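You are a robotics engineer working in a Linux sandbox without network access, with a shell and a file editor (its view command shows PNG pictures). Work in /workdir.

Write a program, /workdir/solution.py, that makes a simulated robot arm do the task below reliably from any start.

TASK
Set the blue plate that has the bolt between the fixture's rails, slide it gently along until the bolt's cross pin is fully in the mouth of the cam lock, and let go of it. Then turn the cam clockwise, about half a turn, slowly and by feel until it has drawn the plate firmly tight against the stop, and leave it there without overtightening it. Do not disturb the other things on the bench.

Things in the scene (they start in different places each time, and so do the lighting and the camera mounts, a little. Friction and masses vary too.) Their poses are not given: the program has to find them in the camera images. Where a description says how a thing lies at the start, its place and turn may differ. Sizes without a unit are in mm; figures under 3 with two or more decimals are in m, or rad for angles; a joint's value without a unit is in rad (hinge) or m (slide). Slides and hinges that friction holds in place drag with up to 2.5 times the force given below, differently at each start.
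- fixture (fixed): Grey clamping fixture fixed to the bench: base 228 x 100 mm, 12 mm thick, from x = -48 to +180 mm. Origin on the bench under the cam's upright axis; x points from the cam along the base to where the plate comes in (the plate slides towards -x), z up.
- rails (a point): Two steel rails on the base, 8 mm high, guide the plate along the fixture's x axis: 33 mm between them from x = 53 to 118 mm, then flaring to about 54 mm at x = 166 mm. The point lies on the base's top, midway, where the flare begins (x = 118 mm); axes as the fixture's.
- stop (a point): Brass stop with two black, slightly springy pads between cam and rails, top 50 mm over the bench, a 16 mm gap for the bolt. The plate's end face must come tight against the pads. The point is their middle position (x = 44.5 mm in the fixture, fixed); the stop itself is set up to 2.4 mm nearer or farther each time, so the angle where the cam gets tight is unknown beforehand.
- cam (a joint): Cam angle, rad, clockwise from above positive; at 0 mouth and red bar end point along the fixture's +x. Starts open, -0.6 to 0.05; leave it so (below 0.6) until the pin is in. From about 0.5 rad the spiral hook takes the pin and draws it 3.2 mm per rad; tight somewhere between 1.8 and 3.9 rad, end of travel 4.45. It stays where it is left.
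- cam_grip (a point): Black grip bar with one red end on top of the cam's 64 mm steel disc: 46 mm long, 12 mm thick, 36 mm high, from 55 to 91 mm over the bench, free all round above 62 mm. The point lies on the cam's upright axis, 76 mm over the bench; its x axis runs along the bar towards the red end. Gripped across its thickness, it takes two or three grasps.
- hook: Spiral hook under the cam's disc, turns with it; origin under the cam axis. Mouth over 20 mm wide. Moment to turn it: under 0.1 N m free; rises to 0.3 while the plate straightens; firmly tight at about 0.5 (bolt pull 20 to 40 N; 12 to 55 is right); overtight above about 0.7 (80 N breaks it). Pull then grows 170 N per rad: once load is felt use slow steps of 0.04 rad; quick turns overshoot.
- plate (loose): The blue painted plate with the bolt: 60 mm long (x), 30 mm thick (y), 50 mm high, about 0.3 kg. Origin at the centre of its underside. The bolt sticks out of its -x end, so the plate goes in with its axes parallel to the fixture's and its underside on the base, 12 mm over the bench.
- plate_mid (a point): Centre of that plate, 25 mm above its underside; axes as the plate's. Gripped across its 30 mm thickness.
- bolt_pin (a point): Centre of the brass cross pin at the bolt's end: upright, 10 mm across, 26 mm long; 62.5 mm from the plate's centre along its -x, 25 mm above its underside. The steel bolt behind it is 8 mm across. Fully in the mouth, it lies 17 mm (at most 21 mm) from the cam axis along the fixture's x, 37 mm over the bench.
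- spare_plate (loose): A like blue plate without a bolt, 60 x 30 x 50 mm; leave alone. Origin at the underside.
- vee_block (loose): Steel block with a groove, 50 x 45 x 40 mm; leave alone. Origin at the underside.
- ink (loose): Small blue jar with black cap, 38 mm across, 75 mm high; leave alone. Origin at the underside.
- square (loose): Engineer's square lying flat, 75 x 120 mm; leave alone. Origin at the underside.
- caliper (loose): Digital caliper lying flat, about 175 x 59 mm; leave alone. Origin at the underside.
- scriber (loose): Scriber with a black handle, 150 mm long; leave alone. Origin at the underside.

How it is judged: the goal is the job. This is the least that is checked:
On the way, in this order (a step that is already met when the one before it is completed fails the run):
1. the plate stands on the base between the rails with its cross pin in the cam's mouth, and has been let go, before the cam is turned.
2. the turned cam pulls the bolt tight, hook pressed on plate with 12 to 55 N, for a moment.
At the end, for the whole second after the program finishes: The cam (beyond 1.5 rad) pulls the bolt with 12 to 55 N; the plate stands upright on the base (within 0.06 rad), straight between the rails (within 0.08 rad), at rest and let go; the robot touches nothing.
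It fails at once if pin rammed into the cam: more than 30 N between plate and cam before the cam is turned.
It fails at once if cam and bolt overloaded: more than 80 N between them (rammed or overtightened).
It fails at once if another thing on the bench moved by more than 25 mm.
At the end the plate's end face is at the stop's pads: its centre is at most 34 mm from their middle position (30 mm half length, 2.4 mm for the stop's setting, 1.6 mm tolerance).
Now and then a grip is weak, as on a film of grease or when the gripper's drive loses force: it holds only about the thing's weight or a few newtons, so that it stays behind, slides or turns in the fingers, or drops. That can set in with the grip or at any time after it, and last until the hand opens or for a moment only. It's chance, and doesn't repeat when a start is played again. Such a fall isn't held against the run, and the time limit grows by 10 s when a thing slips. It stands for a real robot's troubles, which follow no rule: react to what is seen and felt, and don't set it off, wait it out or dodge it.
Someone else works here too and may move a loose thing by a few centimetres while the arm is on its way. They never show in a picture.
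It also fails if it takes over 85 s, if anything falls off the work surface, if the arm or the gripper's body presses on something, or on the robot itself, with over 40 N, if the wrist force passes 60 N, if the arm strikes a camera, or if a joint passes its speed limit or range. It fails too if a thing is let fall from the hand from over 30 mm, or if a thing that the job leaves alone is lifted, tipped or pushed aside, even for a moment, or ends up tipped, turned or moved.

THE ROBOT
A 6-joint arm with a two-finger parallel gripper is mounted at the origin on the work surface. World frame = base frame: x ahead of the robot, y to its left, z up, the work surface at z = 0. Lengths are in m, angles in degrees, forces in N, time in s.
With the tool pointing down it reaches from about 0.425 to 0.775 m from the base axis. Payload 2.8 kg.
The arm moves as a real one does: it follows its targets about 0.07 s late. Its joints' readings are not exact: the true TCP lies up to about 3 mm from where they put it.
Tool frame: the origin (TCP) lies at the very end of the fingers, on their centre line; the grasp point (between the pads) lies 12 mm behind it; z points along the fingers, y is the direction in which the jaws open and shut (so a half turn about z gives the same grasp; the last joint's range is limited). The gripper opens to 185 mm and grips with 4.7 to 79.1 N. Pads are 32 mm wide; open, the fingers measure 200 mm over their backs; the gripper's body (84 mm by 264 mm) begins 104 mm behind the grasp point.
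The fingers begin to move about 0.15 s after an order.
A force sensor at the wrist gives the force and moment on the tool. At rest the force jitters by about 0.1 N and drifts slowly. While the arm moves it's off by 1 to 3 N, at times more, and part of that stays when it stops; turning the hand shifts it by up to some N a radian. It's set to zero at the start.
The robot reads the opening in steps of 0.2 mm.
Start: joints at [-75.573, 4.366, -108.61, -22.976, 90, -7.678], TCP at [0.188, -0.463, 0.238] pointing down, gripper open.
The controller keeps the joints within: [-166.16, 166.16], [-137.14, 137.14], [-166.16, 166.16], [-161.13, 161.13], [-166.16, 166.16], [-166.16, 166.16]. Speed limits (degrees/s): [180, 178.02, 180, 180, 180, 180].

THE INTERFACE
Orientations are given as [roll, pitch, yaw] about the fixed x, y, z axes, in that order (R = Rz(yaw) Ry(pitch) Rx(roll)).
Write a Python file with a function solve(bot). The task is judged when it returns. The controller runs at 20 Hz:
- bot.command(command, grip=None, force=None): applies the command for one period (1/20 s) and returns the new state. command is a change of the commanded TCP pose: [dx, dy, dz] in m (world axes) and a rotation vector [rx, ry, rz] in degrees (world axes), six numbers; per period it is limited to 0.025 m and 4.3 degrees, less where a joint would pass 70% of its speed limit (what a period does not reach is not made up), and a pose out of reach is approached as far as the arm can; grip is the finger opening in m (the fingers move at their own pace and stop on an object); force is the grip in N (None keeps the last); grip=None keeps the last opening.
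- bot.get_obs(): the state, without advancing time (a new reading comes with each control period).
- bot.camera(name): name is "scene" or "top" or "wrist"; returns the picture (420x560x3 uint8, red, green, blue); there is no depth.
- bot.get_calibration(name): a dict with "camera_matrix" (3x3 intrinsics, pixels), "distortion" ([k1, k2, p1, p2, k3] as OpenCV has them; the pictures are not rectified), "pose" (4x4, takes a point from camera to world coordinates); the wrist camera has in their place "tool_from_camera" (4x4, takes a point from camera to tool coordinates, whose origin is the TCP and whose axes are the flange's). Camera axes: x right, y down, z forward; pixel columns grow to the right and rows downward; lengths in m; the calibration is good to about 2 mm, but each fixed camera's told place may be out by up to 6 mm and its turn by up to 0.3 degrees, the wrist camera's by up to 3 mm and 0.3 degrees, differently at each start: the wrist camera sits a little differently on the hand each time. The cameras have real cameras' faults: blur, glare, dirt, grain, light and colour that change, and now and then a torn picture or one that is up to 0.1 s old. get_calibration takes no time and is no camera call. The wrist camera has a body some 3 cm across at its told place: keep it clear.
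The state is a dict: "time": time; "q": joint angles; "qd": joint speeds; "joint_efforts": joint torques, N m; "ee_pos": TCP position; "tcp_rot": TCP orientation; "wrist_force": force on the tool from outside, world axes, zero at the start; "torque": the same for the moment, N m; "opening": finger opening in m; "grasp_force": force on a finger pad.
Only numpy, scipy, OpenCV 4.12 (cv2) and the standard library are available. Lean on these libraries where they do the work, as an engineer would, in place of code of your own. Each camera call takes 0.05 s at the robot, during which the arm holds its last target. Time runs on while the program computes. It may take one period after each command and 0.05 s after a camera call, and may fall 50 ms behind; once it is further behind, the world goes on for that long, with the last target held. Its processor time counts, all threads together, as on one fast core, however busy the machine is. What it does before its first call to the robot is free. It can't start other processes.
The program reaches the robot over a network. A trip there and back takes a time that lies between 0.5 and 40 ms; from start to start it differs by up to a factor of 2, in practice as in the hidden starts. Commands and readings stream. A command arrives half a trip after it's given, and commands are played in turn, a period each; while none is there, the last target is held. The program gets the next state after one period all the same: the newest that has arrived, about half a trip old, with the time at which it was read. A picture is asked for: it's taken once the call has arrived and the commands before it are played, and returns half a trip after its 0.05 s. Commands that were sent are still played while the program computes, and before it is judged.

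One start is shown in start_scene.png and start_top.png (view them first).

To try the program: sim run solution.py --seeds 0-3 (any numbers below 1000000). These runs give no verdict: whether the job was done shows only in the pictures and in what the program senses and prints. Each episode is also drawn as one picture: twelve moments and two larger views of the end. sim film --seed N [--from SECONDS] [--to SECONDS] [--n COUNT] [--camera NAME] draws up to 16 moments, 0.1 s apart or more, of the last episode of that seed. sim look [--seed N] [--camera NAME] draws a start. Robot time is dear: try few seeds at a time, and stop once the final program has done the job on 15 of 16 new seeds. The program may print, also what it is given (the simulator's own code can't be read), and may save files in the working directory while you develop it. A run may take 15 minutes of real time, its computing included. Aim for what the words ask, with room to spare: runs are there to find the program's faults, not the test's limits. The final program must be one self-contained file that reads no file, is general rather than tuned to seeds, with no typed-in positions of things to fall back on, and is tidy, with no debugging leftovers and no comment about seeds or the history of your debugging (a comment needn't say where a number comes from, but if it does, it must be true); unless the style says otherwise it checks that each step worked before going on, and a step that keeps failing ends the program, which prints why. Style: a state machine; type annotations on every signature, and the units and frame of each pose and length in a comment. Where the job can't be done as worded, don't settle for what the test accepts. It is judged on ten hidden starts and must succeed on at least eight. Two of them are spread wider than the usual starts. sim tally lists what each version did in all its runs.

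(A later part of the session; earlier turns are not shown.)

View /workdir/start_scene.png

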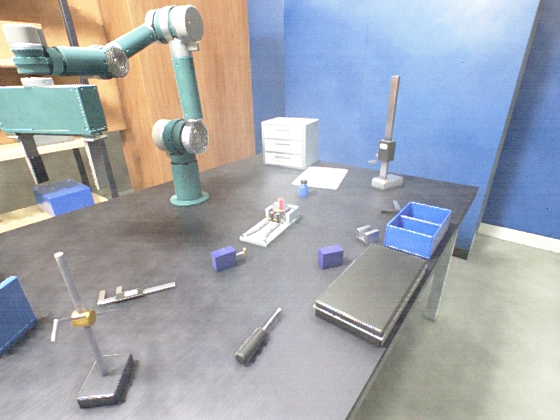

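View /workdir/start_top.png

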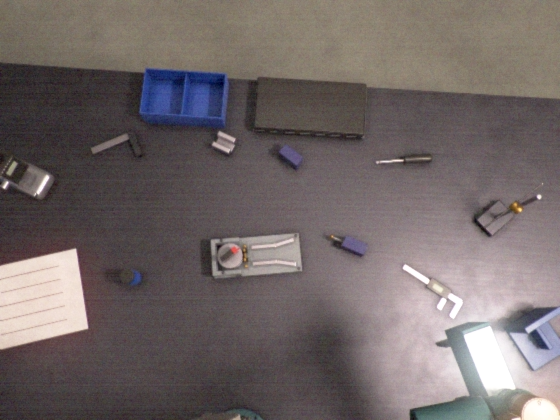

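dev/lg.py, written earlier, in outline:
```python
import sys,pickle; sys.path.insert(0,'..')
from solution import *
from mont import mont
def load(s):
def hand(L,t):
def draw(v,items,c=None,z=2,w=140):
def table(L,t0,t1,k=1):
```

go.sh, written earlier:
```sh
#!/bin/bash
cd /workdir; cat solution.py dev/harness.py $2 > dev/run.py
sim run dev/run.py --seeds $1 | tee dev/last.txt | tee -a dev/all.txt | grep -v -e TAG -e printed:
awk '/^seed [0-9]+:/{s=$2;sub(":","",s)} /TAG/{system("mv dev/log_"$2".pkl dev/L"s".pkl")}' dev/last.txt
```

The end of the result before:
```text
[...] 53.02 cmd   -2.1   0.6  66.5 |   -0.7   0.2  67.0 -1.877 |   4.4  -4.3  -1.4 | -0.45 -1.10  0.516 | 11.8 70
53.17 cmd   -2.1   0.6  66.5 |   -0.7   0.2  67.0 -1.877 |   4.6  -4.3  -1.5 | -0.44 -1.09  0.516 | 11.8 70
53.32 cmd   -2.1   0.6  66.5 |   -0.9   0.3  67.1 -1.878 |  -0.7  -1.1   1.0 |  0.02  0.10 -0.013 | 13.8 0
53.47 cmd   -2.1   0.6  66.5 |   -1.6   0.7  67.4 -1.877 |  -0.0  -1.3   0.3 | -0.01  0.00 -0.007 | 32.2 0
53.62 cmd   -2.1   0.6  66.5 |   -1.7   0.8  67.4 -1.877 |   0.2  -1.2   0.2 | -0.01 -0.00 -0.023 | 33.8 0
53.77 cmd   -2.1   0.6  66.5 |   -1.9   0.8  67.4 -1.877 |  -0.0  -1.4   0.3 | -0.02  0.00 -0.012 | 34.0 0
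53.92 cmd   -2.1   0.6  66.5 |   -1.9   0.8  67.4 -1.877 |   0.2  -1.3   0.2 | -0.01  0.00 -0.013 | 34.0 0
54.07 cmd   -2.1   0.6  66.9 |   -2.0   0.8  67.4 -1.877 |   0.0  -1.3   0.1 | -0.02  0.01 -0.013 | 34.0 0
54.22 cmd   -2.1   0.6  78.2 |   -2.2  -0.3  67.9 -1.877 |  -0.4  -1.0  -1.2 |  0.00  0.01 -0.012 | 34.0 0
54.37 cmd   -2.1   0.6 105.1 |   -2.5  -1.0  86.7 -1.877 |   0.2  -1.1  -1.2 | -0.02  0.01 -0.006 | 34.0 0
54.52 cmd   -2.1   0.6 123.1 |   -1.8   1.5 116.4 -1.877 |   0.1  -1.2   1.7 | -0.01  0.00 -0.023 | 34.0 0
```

```bash
cd /workdir/dev; cat > exp1.py <<'E'

def turn_cam(self):
    arm=self.arm
    def go(v):
        load = arm.load(2) - self.zero
        arm.step([*give_way(load[:3], 4.0, 0.02 * MM), -v * PERIOD, 0]); self.cam_angle += v * PERIOD
        return (arm.load(3) - self.zero)[5]
    m=0
    while m<0.48 and self.cam_angle<4.3: m=go(0.6 if self.cam_angle<1.2 else 0.1 if m>.24 else 0.3)
    arm.wait(.3); a=self.cam_angle; print('tight',a)
    while self.cam_angle>a-0.75: go(-0.12)
    m=0
    while m<0.48 and self.cam_angle<a+.05: m=go(0.12)
    print('tight',self.cam_angle)
    arm.wait(.3); arm.jaws(CAM_OPENING); arm.wait(.5); arm.rise(LOOK_HEIGHT)
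    return State.CHECK_CLAMPED
Job.turn_cam=turn_cam
E
./go.sh 2-4 dev/exp1.py
cat > pl.py <<'E'
from lg import *
O=[]
for s in sys.argv[1:]:
    L=load(s); S=L['states']; im=np.full((420,600,3),255,np.uint8)
    T=[t for t,n in S if n=='TURN_CAM']
    if not T: continue
    X=[x[3] for x in L['obs'] if x[3]['time']>=T[0]]; G=[o for o in X if o['grasp_force']>1]
    z=np.mean([o['torque'][2] for o in X if G[-1]['time']+.1<o['time']<G[-1]['time']+.9])
    a=-np.unwrap(np.radians([o['tcp_rot'][2] for o in G])); tot=a.max()-a[0]; a-=a.max(); m=np.array([o['torque'][2] for o in G])-z
    f=lambda a,m:(int(570+a*400),int(250-m*350))
    for g in np.arange(-.4,.71,.1): cv2.line(im,f(-2,g),f(1,g),(200,200,200)); cv2.putText(im,'%.1f'%g,(0,f(0,g)[1]),0,.4,(0,0,0))
    for g in np.arange(-1.4,.1,.1): cv2.line(im,f(g,-1),f(g,1),(200,200,200))
    cv2.polylines(im,[np.array([f(*p) for p in zip(a,m)])],False,(200,0,0)); cv2.putText(im,f'{s} turned {tot:.2f}',(60,20),0,.6,(0,0,0)); O.append(im)
mont(O,3,'m.png')
E
python3 pl.py 0 1 2 3 4
```

View /workdir/dev/m.png

```text
seed 2: ran (62.55 s, 1.32 s of it while the program computed)
  peaks (forces smoothed over 0.04 s; joint_speed as a share of its limit): {'wrist_N': 25.13, 'joint_speed': 0.47}; upsets: ['plate was moved 19 mm at 9.0 s']
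    DBG survey 0.7479601204395294 [0.169, 0.071, 0.028, 0.025, 0.023, 0.022, 0.021, 0.016, 0.012, 0.007]
    DBG fixture 0.9765787720680237 [0.4601 0.02  ] -1.823974216207007 [-0.5041 -2.73   -1.0297]
      7.6 s  fixture measured, cam open at -0.43 rad
    DBG sight [(0.96, 0.24), (0.27, 0.02), (0.19, 0.0), (0.15, 0.0)]
    DBG plate 0.8340740203857422 [ 0.59   -0.3162  0.    ] -1.4386356782161953 0.0
    DBG inhand 0.8151645064353943 [-0.76    0.2393 -0.0019] 0.012453400822816742 -1.3462018286848837e-17 34.988147020339966
     14.8 s  plate gripped
    DBG inhand 0.6996506452560425 [-0.7613 -0.2594 -0.0031] 0.015675998091690478 -4.429699356358914e-18 34.98773753643036
    DBG inhand 0.6171752214431763 [-0.6947  0.1624 -0.0024] 0.013820595702874989 7.142674105203411e-17 34.98735308647156
     22.1 s  plate set down between the rails
    DBG slide -0.0003827194200274747 5.1971767506079445 2.978448213968733 -0.6160082707781305
    DBG onbase 1.0 [ 0.0796 -0.0005  0.012 ] -0.0037118389060741535
    DBG cam -0.4303203888010256
     29.0 s  plate let go with its pin 17.1 mm from the cam's axis
     35.3 s  cam gripped
    tight 2.509679611198968
    tight 2.563679611198966
    DBG onbase 0.9230769276618958 [ 0.0753 -0.0008  0.012 ] 0.014227918457504391
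    DBG end 2.5220861630216476
     61.0 s  done
seed 3: ran (64.57 s, 1.52 s of it while the program computed)
  peaks (forces smoothed over 0.04 s; joint_speed as a share of its limit): {'wrist_N': 25.9, 'joint_speed': 0.46}; upsets: ['plate was moved 25 mm at 2.4 s']
    DBG survey 0.7604992687702179 [0.229, 0.014, 0.014, 0.007, 0.006, 0.005, 0.004, 0.003, 0.003, 0.001]
    DBG fixture 0.9846355319023132 [0.4158 0.1969] -1.5288484386348804 [-0.5621 -0.6581  2.0169]
      8.2 s  fixture measured, cam open at -0.11 rad
    DBG sight [(0.96, 0.47), (0.83, 0.01), (0.39, 0.0)]
    DBG plate 0.9558466076850891 [ 0.4829 -0.1518  0.    ] -1.1681827058735874 0.0
    DBG inhand 0.8481980562210083 [-0.3474 -0.496  -0.0001] 0.0020963426259439865 -1.7247658026186074e-18 34.963476061820984
     15.2 s  plate gripped
    DBG inhand 0.862278401851654 [-1.4105 -0.4043 -0.0051] 0.020285505750285652 -1.2866862217245322e-16 34.96273934841156
    DBG inhand 0.9854594469070435 [-1.4288 -0.325  -0.0038] 0.01749865364099099 -9.948432105998613e-18 34.962982535362244
     21.8 s  plate set down between the rails
    DBG slide 0.00026854624896315016 3.6527065408419586 -1.3996538940781225 -1.9671855227588118
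    DBG onbase 0.9615384340286255 [ 0.0796 -0.001   0.012 ] 0.00785936274247285
    DBG cam -0.11214876817523839
     28.5 s  plate let go with its pin 17.2 mm from the cam's axis
     34.6 s  cam gripped
    tight 3.422851231824761
    tight 3.476851231824759
    DBG onbase 0.9615384340286255 [ 0.072  -0.0017  0.012 ] 0.013955771681093835
    DBG end 3.414341025080776
     63.0 s  done
seed 4: ran (62.36 s, 1.18 s of it while the program computed)
  peaks (forces smoothed over 0.04 s; joint_speed as a share of its limit): {'wrist_N': 18.43, 'joint_speed': 0.46}
    DBG survey 0.7496553361415863 [0.136, 0.017, 0.013, 0.012, 0.007, 0.006, 0.003, 0.003, 0.003, 0.003]
    DBG fixture 0.9902901649475098 [0.6532 0.0183] -1.8240292214859584 [-0.297   0.2021 -1.3434]
      7.6 s  fixture measured, cam open at -0.04 rad
    DBG sight [(1.0, 0.43), (0.22, 0.02)]
    DBG plate 0.8851732015609741 [ 0.5305 -0.3176  0.    ] -1.6220482941121797 0.0
    DBG inhand 0.7712483406066895 [-0.6531  0.2627 -0.    ] 0.0018579529788987773 1.6747607347383793e-17 34.88876402378082
     14.6 s  plate gripped
    DBG inhand 0.6249872446060181 [-0.5869 -0.4365 -0.0001] 0.002186916460656388 -6.214444264827442e-18 34.88837957382202
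    DBG inhand 0.7049978971481323 [-0.3251  0.1998 -0.0022] 0.013270624840776119 1.0901481772916525e-16 34.888227581977844
     21.3 s  plate set down between the rails
    DBG slide -0.00018047078247958315 5.4893096080334045 -1.3917816375424708 2.9956382414784977
    DBG onbase 1.0 [0.0788 0.0006 0.012 ] 0.007210366253201032
    DBG cam -0.045667172365797926
     28.3 s  plate let go with its pin 16.3 mm from the cam's axis
     34.3 s  cam gripped
    tight 2.814332827634196
    tight 2.868332827634194
    DBG onbase 1.0 [ 0.0739 -0.001   0.012 ] 0.0103526950974533
    DBG end 2.8000802548655432
     60.8 s  done
seed 2 drawn, picture: /workdir/pics/film_15_2.png
seed 3 drawn, picture: /workdir/pics/film_15_3.png
seed 4 drawn, picture: /workdir/pics/film_15_4.png
3 run
```

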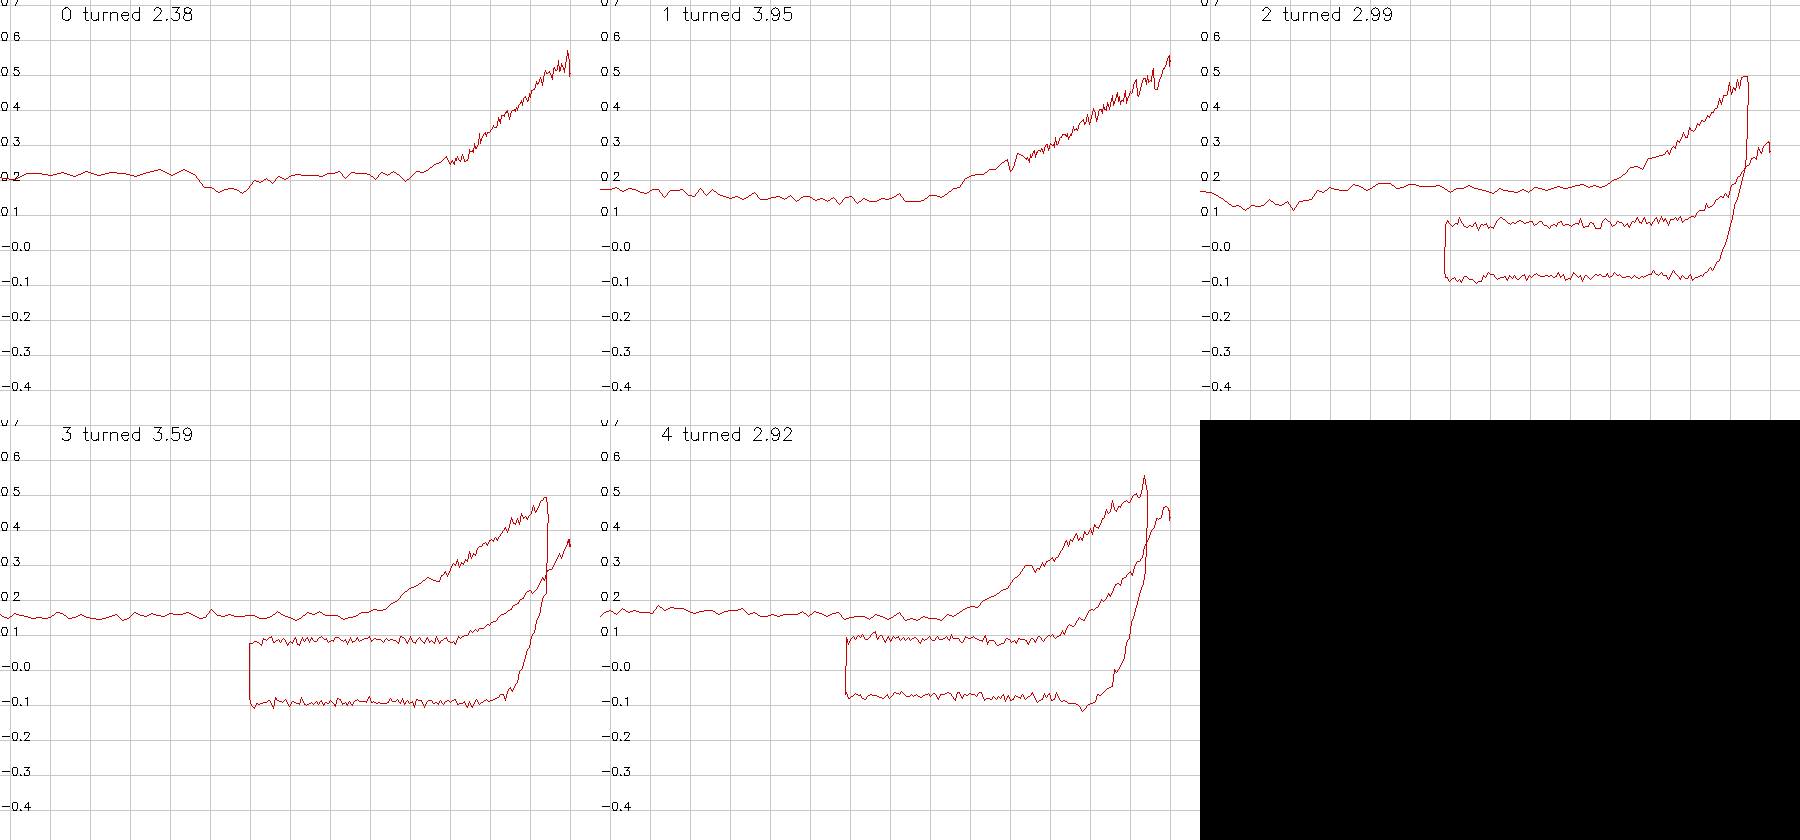

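```bash
cd /workdir/dev; cat > exp2.py <<'E'

def turn_cam(self):
    arm=self.arm
    def go(v):
        load = arm.load(2) - self.zero
        arm.step([*give_way(load[:3], 4.0, 0.02 * MM), -v * PERIOD, 0]); self.cam_angle += v * PERIOD
        return (arm.load(3) - self.zero)[5]
    def shot(n):
        arm.look(); arm.look(); print('shot',n,round(self.cam_angle,3),(arm.load(4)-self.zero)[5].round(3))
    for k in range(3):
        m=0
        while m<0.5 and self.cam_angle<4.3: m=go(0.7 if self.cam_angle<1.2 else 0.12 if m>.24 or k else 0.4)
        shot('loaded')
        while go(-0.1)>0.05: pass
        shot('unloaded'); a=self.cam_angle
        if k==2: break
        while self.cam_angle>a-0.4: go(-0.15)
        shot('slack')
    arm.jaws(CAM_OPENING); shot('open'); arm.rise(LOOK_HEIGHT)
    return State.CHECK_CLAMPED
Job.turn_cam=turn_cam
E
./go.sh 1-3 dev/exp2.py | grep -v -e inhand -e sight; python3 pl.py 1 2 3
cat > t3.py <<'E'
from lg import *
O=[]
for s in (1,2,3):
    L=load(s); V=[v for v in L['V'] if v.n=='TURN_CAM']; F=L['fixture']; print(s)
    for i,v in enumerate(V):
        g=search(v,plate_shape,[F@pose([x*MM,0,.012]) for x in range(68,80)],.002,.001)[1]
        cl=v.clear.copy(); v.clear[v.silhouette(corners([-.03,-.015,0],[.03,.015,.05]),g,4)]=0
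        f=fit([v],fixture_shape,F,PLAY_LEVEL,reaches=(3,2,2)); v.clear=cl
        r=fit([v],plate_shape,g,PLAY_LEVEL,reaches=(3,2,2)); l=np.linalg.inv(f.frame)@r.frame
        print(['loaded','unloaded','slack'][i//2%3],'%.2f %.2f'%(f.quality,r.quality),l[:2,3]*1e3,'%.3f'%yaw_of(l))
        if i in(0,2,4,6): O.append(draw(v,[],apply(F,[.06,0,.04]),4,56))
mont(O,4,'z.png')
E
python3 t3.py
```

View /workdir/dev/m.png

View /workdir/dev/z.png

```text
seed 1: ran (77.05 s, 1.23 s of it while the program computed)
  peaks (forces smoothed over 0.04 s; joint_speed as a share of its limit): {'wrist_N': 23.36, 'joint_speed': 0.47}
    DBG survey 0.7820005714893341 [0.146, 0.02, 0.018, 0.017, 0.012, 0.009, 0.006, 0.005, 0.003, 0.002]
    DBG fixture 0.9951663613319397 [0.6137 0.0703] -1.306841164849065 [ 1.4935 -2.2537  0.2308]
      8.0 s  fixture measured, cam open at -0.25 rad
    DBG plate 0.913402795791626 [ 0.6329 -0.2312  0.    ] -1.285231290453426 0.0
     14.9 s  plate gripped
     22.9 s  plate set down between the rails
    DBG slide -0.0006730704407212074 4.185308129395854 0.6755598367358575 1.0610329624467538
    DBG onbase 0.8846153616905212 [0.0797 0.0004 0.012 ] -0.00650577763312902
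    DBG cam -0.23827707815422222
     30.1 s  plate let go with its pin 17.2 mm from the cam's axis
     36.2 s  cam gripped
    shot loaded 3.734 0.45
    shot unloaded 3.659 0.03
    shot slack 3.254 -0.099
    shot loaded 3.8 0.43
    shot unloaded 3.705 -0.029
    shot slack 3.3 -0.085
    shot loaded 3.816 0.446
    shot unloaded 3.721 0.017
    shot open 3.721 -0.028
    DBG onbase 0.9615384340286255 [ 0.0713 -0.0012  0.012 ] 0.013824382645692046
    DBG end 3.7116526172948454
     75.4 s  done
seed 2: ran (73.99 s, 1.97 s of it while the program computed)
  peaks (forces smoothed over 0.04 s; joint_speed as a share of its limit): {'wrist_N': 26.36, 'joint_speed': 0.47}; upsets: ['plate was moved 19 mm at 9.7 s']
    DBG survey 0.7479601204395294 [0.169, 0.071, 0.028, 0.025, 0.023, 0.022, 0.021, 0.016, 0.012, 0.007]
    DBG fixture 0.9761635661125183 [0.4601 0.02  ] -1.824068796180252 [-0.3875 -2.5716 -1.0692]
      8.0 s  fixture measured, cam open at -0.43 rad
    DBG plate 0.9074901342391968 [ 0.5903 -0.3164  0.    ] -1.4479996871110616 0.0
     15.4 s  plate gripped
     22.7 s  plate set down between the rails
    DBG slide -0.00015476397874641945 4.120741019906052 2.0727849218328545 -0.08753071951417368
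    DBG onbase 0.9615384340286255 [ 0.0797 -0.0006  0.012 ] -0.0020819610910404827
    DBG cam -0.429016184152402
     29.6 s  plate let go with its pin 17.2 mm from the cam's axis
     35.9 s  cam gripped
    shot loaded 2.534 0.417
    shot unloaded 2.469 0.022
    shot slack 2.064 -0.066
    shot loaded 2.682 0.525
    shot unloaded 2.587 0.02
    shot slack 2.182 -0.072
    shot loaded 2.698 0.542
    shot unloaded 2.603 0.023
    shot open 2.603 -0.008
    DBG onbase 0.9999986290931702 [ 0.0751 -0.0013  0.012 ] 0.007158500437581856
    DBG end 2.587346932184058
     72.4 s  done
seed 3: ran (73.97 s, 1.19 s of it while the program computed)
  peaks (forces smoothed over 0.04 s; joint_speed as a share of its limit): {'wrist_N': 25.58, 'joint_speed': 0.46}; upsets: ['plate was moved 25 mm at 2.1 s']
    DBG survey 0.7604992687702179 [0.229, 0.014, 0.014, 0.007, 0.006, 0.005, 0.004, 0.003, 0.003, 0.001]
    DBG fixture 0.9924402832984924 [0.4157 0.1969] -1.5291424855005047 [-0.5336 -0.7029  2.0559]
      7.9 s  fixture measured, cam open at -0.11 rad
    DBG plate 0.9326590299606323 [ 0.4826 -0.1518  0.    ] -1.1560300396630023 0.0
     14.9 s  plate gripped
     21.5 s  plate set down between the rails
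    DBG slide 9.09018224948821e-05 3.9015415493775456 -1.6500104608919886 -1.433367940155095
    DBG onbase 0.9230769276618958 [ 0.0796 -0.001   0.012 ] 0.00759950820722105
    DBG cam -0.11131034481059471
     28.3 s  plate let go with its pin 17.1 mm from the cam's axis
     34.3 s  cam gripped
    shot loaded 3.451 0.453
    shot unloaded 3.376 0.024
    shot slack 2.971 -0.066
    shot loaded 3.565 0.446
    shot unloaded 3.475 0.159
    shot slack 3.07 -0.073
    shot loaded 3.562 0.43
    shot unloaded 3.472 0.025
    shot open 3.472 0.001
    DBG onbase 0.9615384340286255 [ 0.072  -0.0017  0.012 ] 0.01575088557358668
    DBG end 3.4628000870758546
     72.4 s  done
seed 1 drawn, picture: /workdir/pics/film_18_1.png
seed 2 drawn, picture: /workdir/pics/film_18_2.png
seed 3 drawn, picture: /workdir/pics/film_18_3.png
3 run
1
loaded 0.98 0.78 [72.262 -1.529] -0.004
loaded 0.99 0.79 [72.305 -1.551] -0.002
unloaded 1.00 0.80 [71.992 -1.78 ] 0.017
unloaded 1.00 0.75 [72.153 -1.836] 0.016
slack 0.93 1.00 [72.77  -1.176] 0.008
slack 0.94 1.00 [72.712 -1.165] 0.007
loaded 0.97 0.78 [71.916 -1.392] 0.029
loaded 0.97 0.74 [71.897 -1.392] 0.028
unloaded 0.99 0.80 [72.046 -1.315] -0.022
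unloaded 0.99 0.84 [72.156 -1.356] -0.017
slack 0.93 1.00 [72.659 -1.196] 0.003
slack 0.95 1.00 [72.555 -1.245] 0.003
loaded 0.95 0.80 [71.889 -1.408] 0.028
loaded 0.96 0.80 [71.823 -1.412] 0.030
unloaded 0.98 0.84 [71.98  -1.183] 0.012
unloaded 0.98 0.80 [71.987 -1.123] 0.014
slack 0.99 0.75 [71.973 -1.329] 0.007
slack 1.00 0.82 [71.965 -1.409] 0.004
2
loaded 0.99 0.85 [75.275 -0.458] 0.055
loaded 0.98 0.85 [75.407 -0.468] 0.057
unloaded 0.96 0.82 [75.525 -1.003] 0.048
unloaded 0.96 0.81 [75.554 -0.982] 0.049
slack 0.99 0.65 [75.589 -1.159] -0.015
slack 0.98 0.68 [75.541 -1.207] -0.015
loaded 0.93 0.82 [75.099 -0.673] 0.036
loaded 0.94 0.83 [75.181 -0.684] 0.035
unloaded 0.97 0.87 [75.141 -1.29 ] 0.009
unloaded 0.95 0.84 [75.141 -1.384] 0.012
slack 0.97 0.64 [75.705 -1.275] -0.009
slack 0.96 0.70 [75.607 -1.371] -0.012
loaded 0.93 0.86 [75.114 -0.712] 0.034
loaded 0.91 0.81 [75.089 -0.703] 0.035
unloaded 0.93 0.87 [75.005 -1.506] -0.005
unloaded 0.94 0.86 [75.006 -1.55 ] -0.003
slack 0.95 0.80 [74.761 -1.289] -0.001
slack 0.95 0.79 [74.699 -1.368] -0.004
3
loaded 0.96 0.92 [72.659 -1.6  ] 0.056
loaded 0.95 0.96 [72.653 -1.563] 0.062
unloaded 0.94 1.00 [72.994 -1.479] 0.025
unloaded 0.94 1.00 [72.937 -1.505] 0.023
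slack 0.99 0.68 [71.723 -1.763] -0.023
slack 0.99 0.59 [72.75  -1.992] -0.019
loaded 0.96 0.96 [72.388 -1.7  ] 0.037
loaded 0.97 0.96 [72.406 -1.692] 0.037
unloaded 0.96 0.96 [72.533 -2.047] 0.001
unloaded 0.95 0.92 [72.552 -2.062] 0.000
slack 0.98 0.84 [72.589 -1.963] -0.018
slack 0.98 0.84 [72.626 -1.967] -0.019
loaded 0.96 0.92 [72.415 -1.792] 0.037
loaded 0.97 0.92 [72.302 -1.821] 0.038
unloaded 0.95 0.92 [72.559 -2.11 ] 0.004
unloaded 0.95 0.96 [72.555 -2.113] 0.004
slack 0.95 1.00 [72.305 -1.998] 0.012
slack 0.96 1.00 [72.263 -1.91 ] 0.005
```

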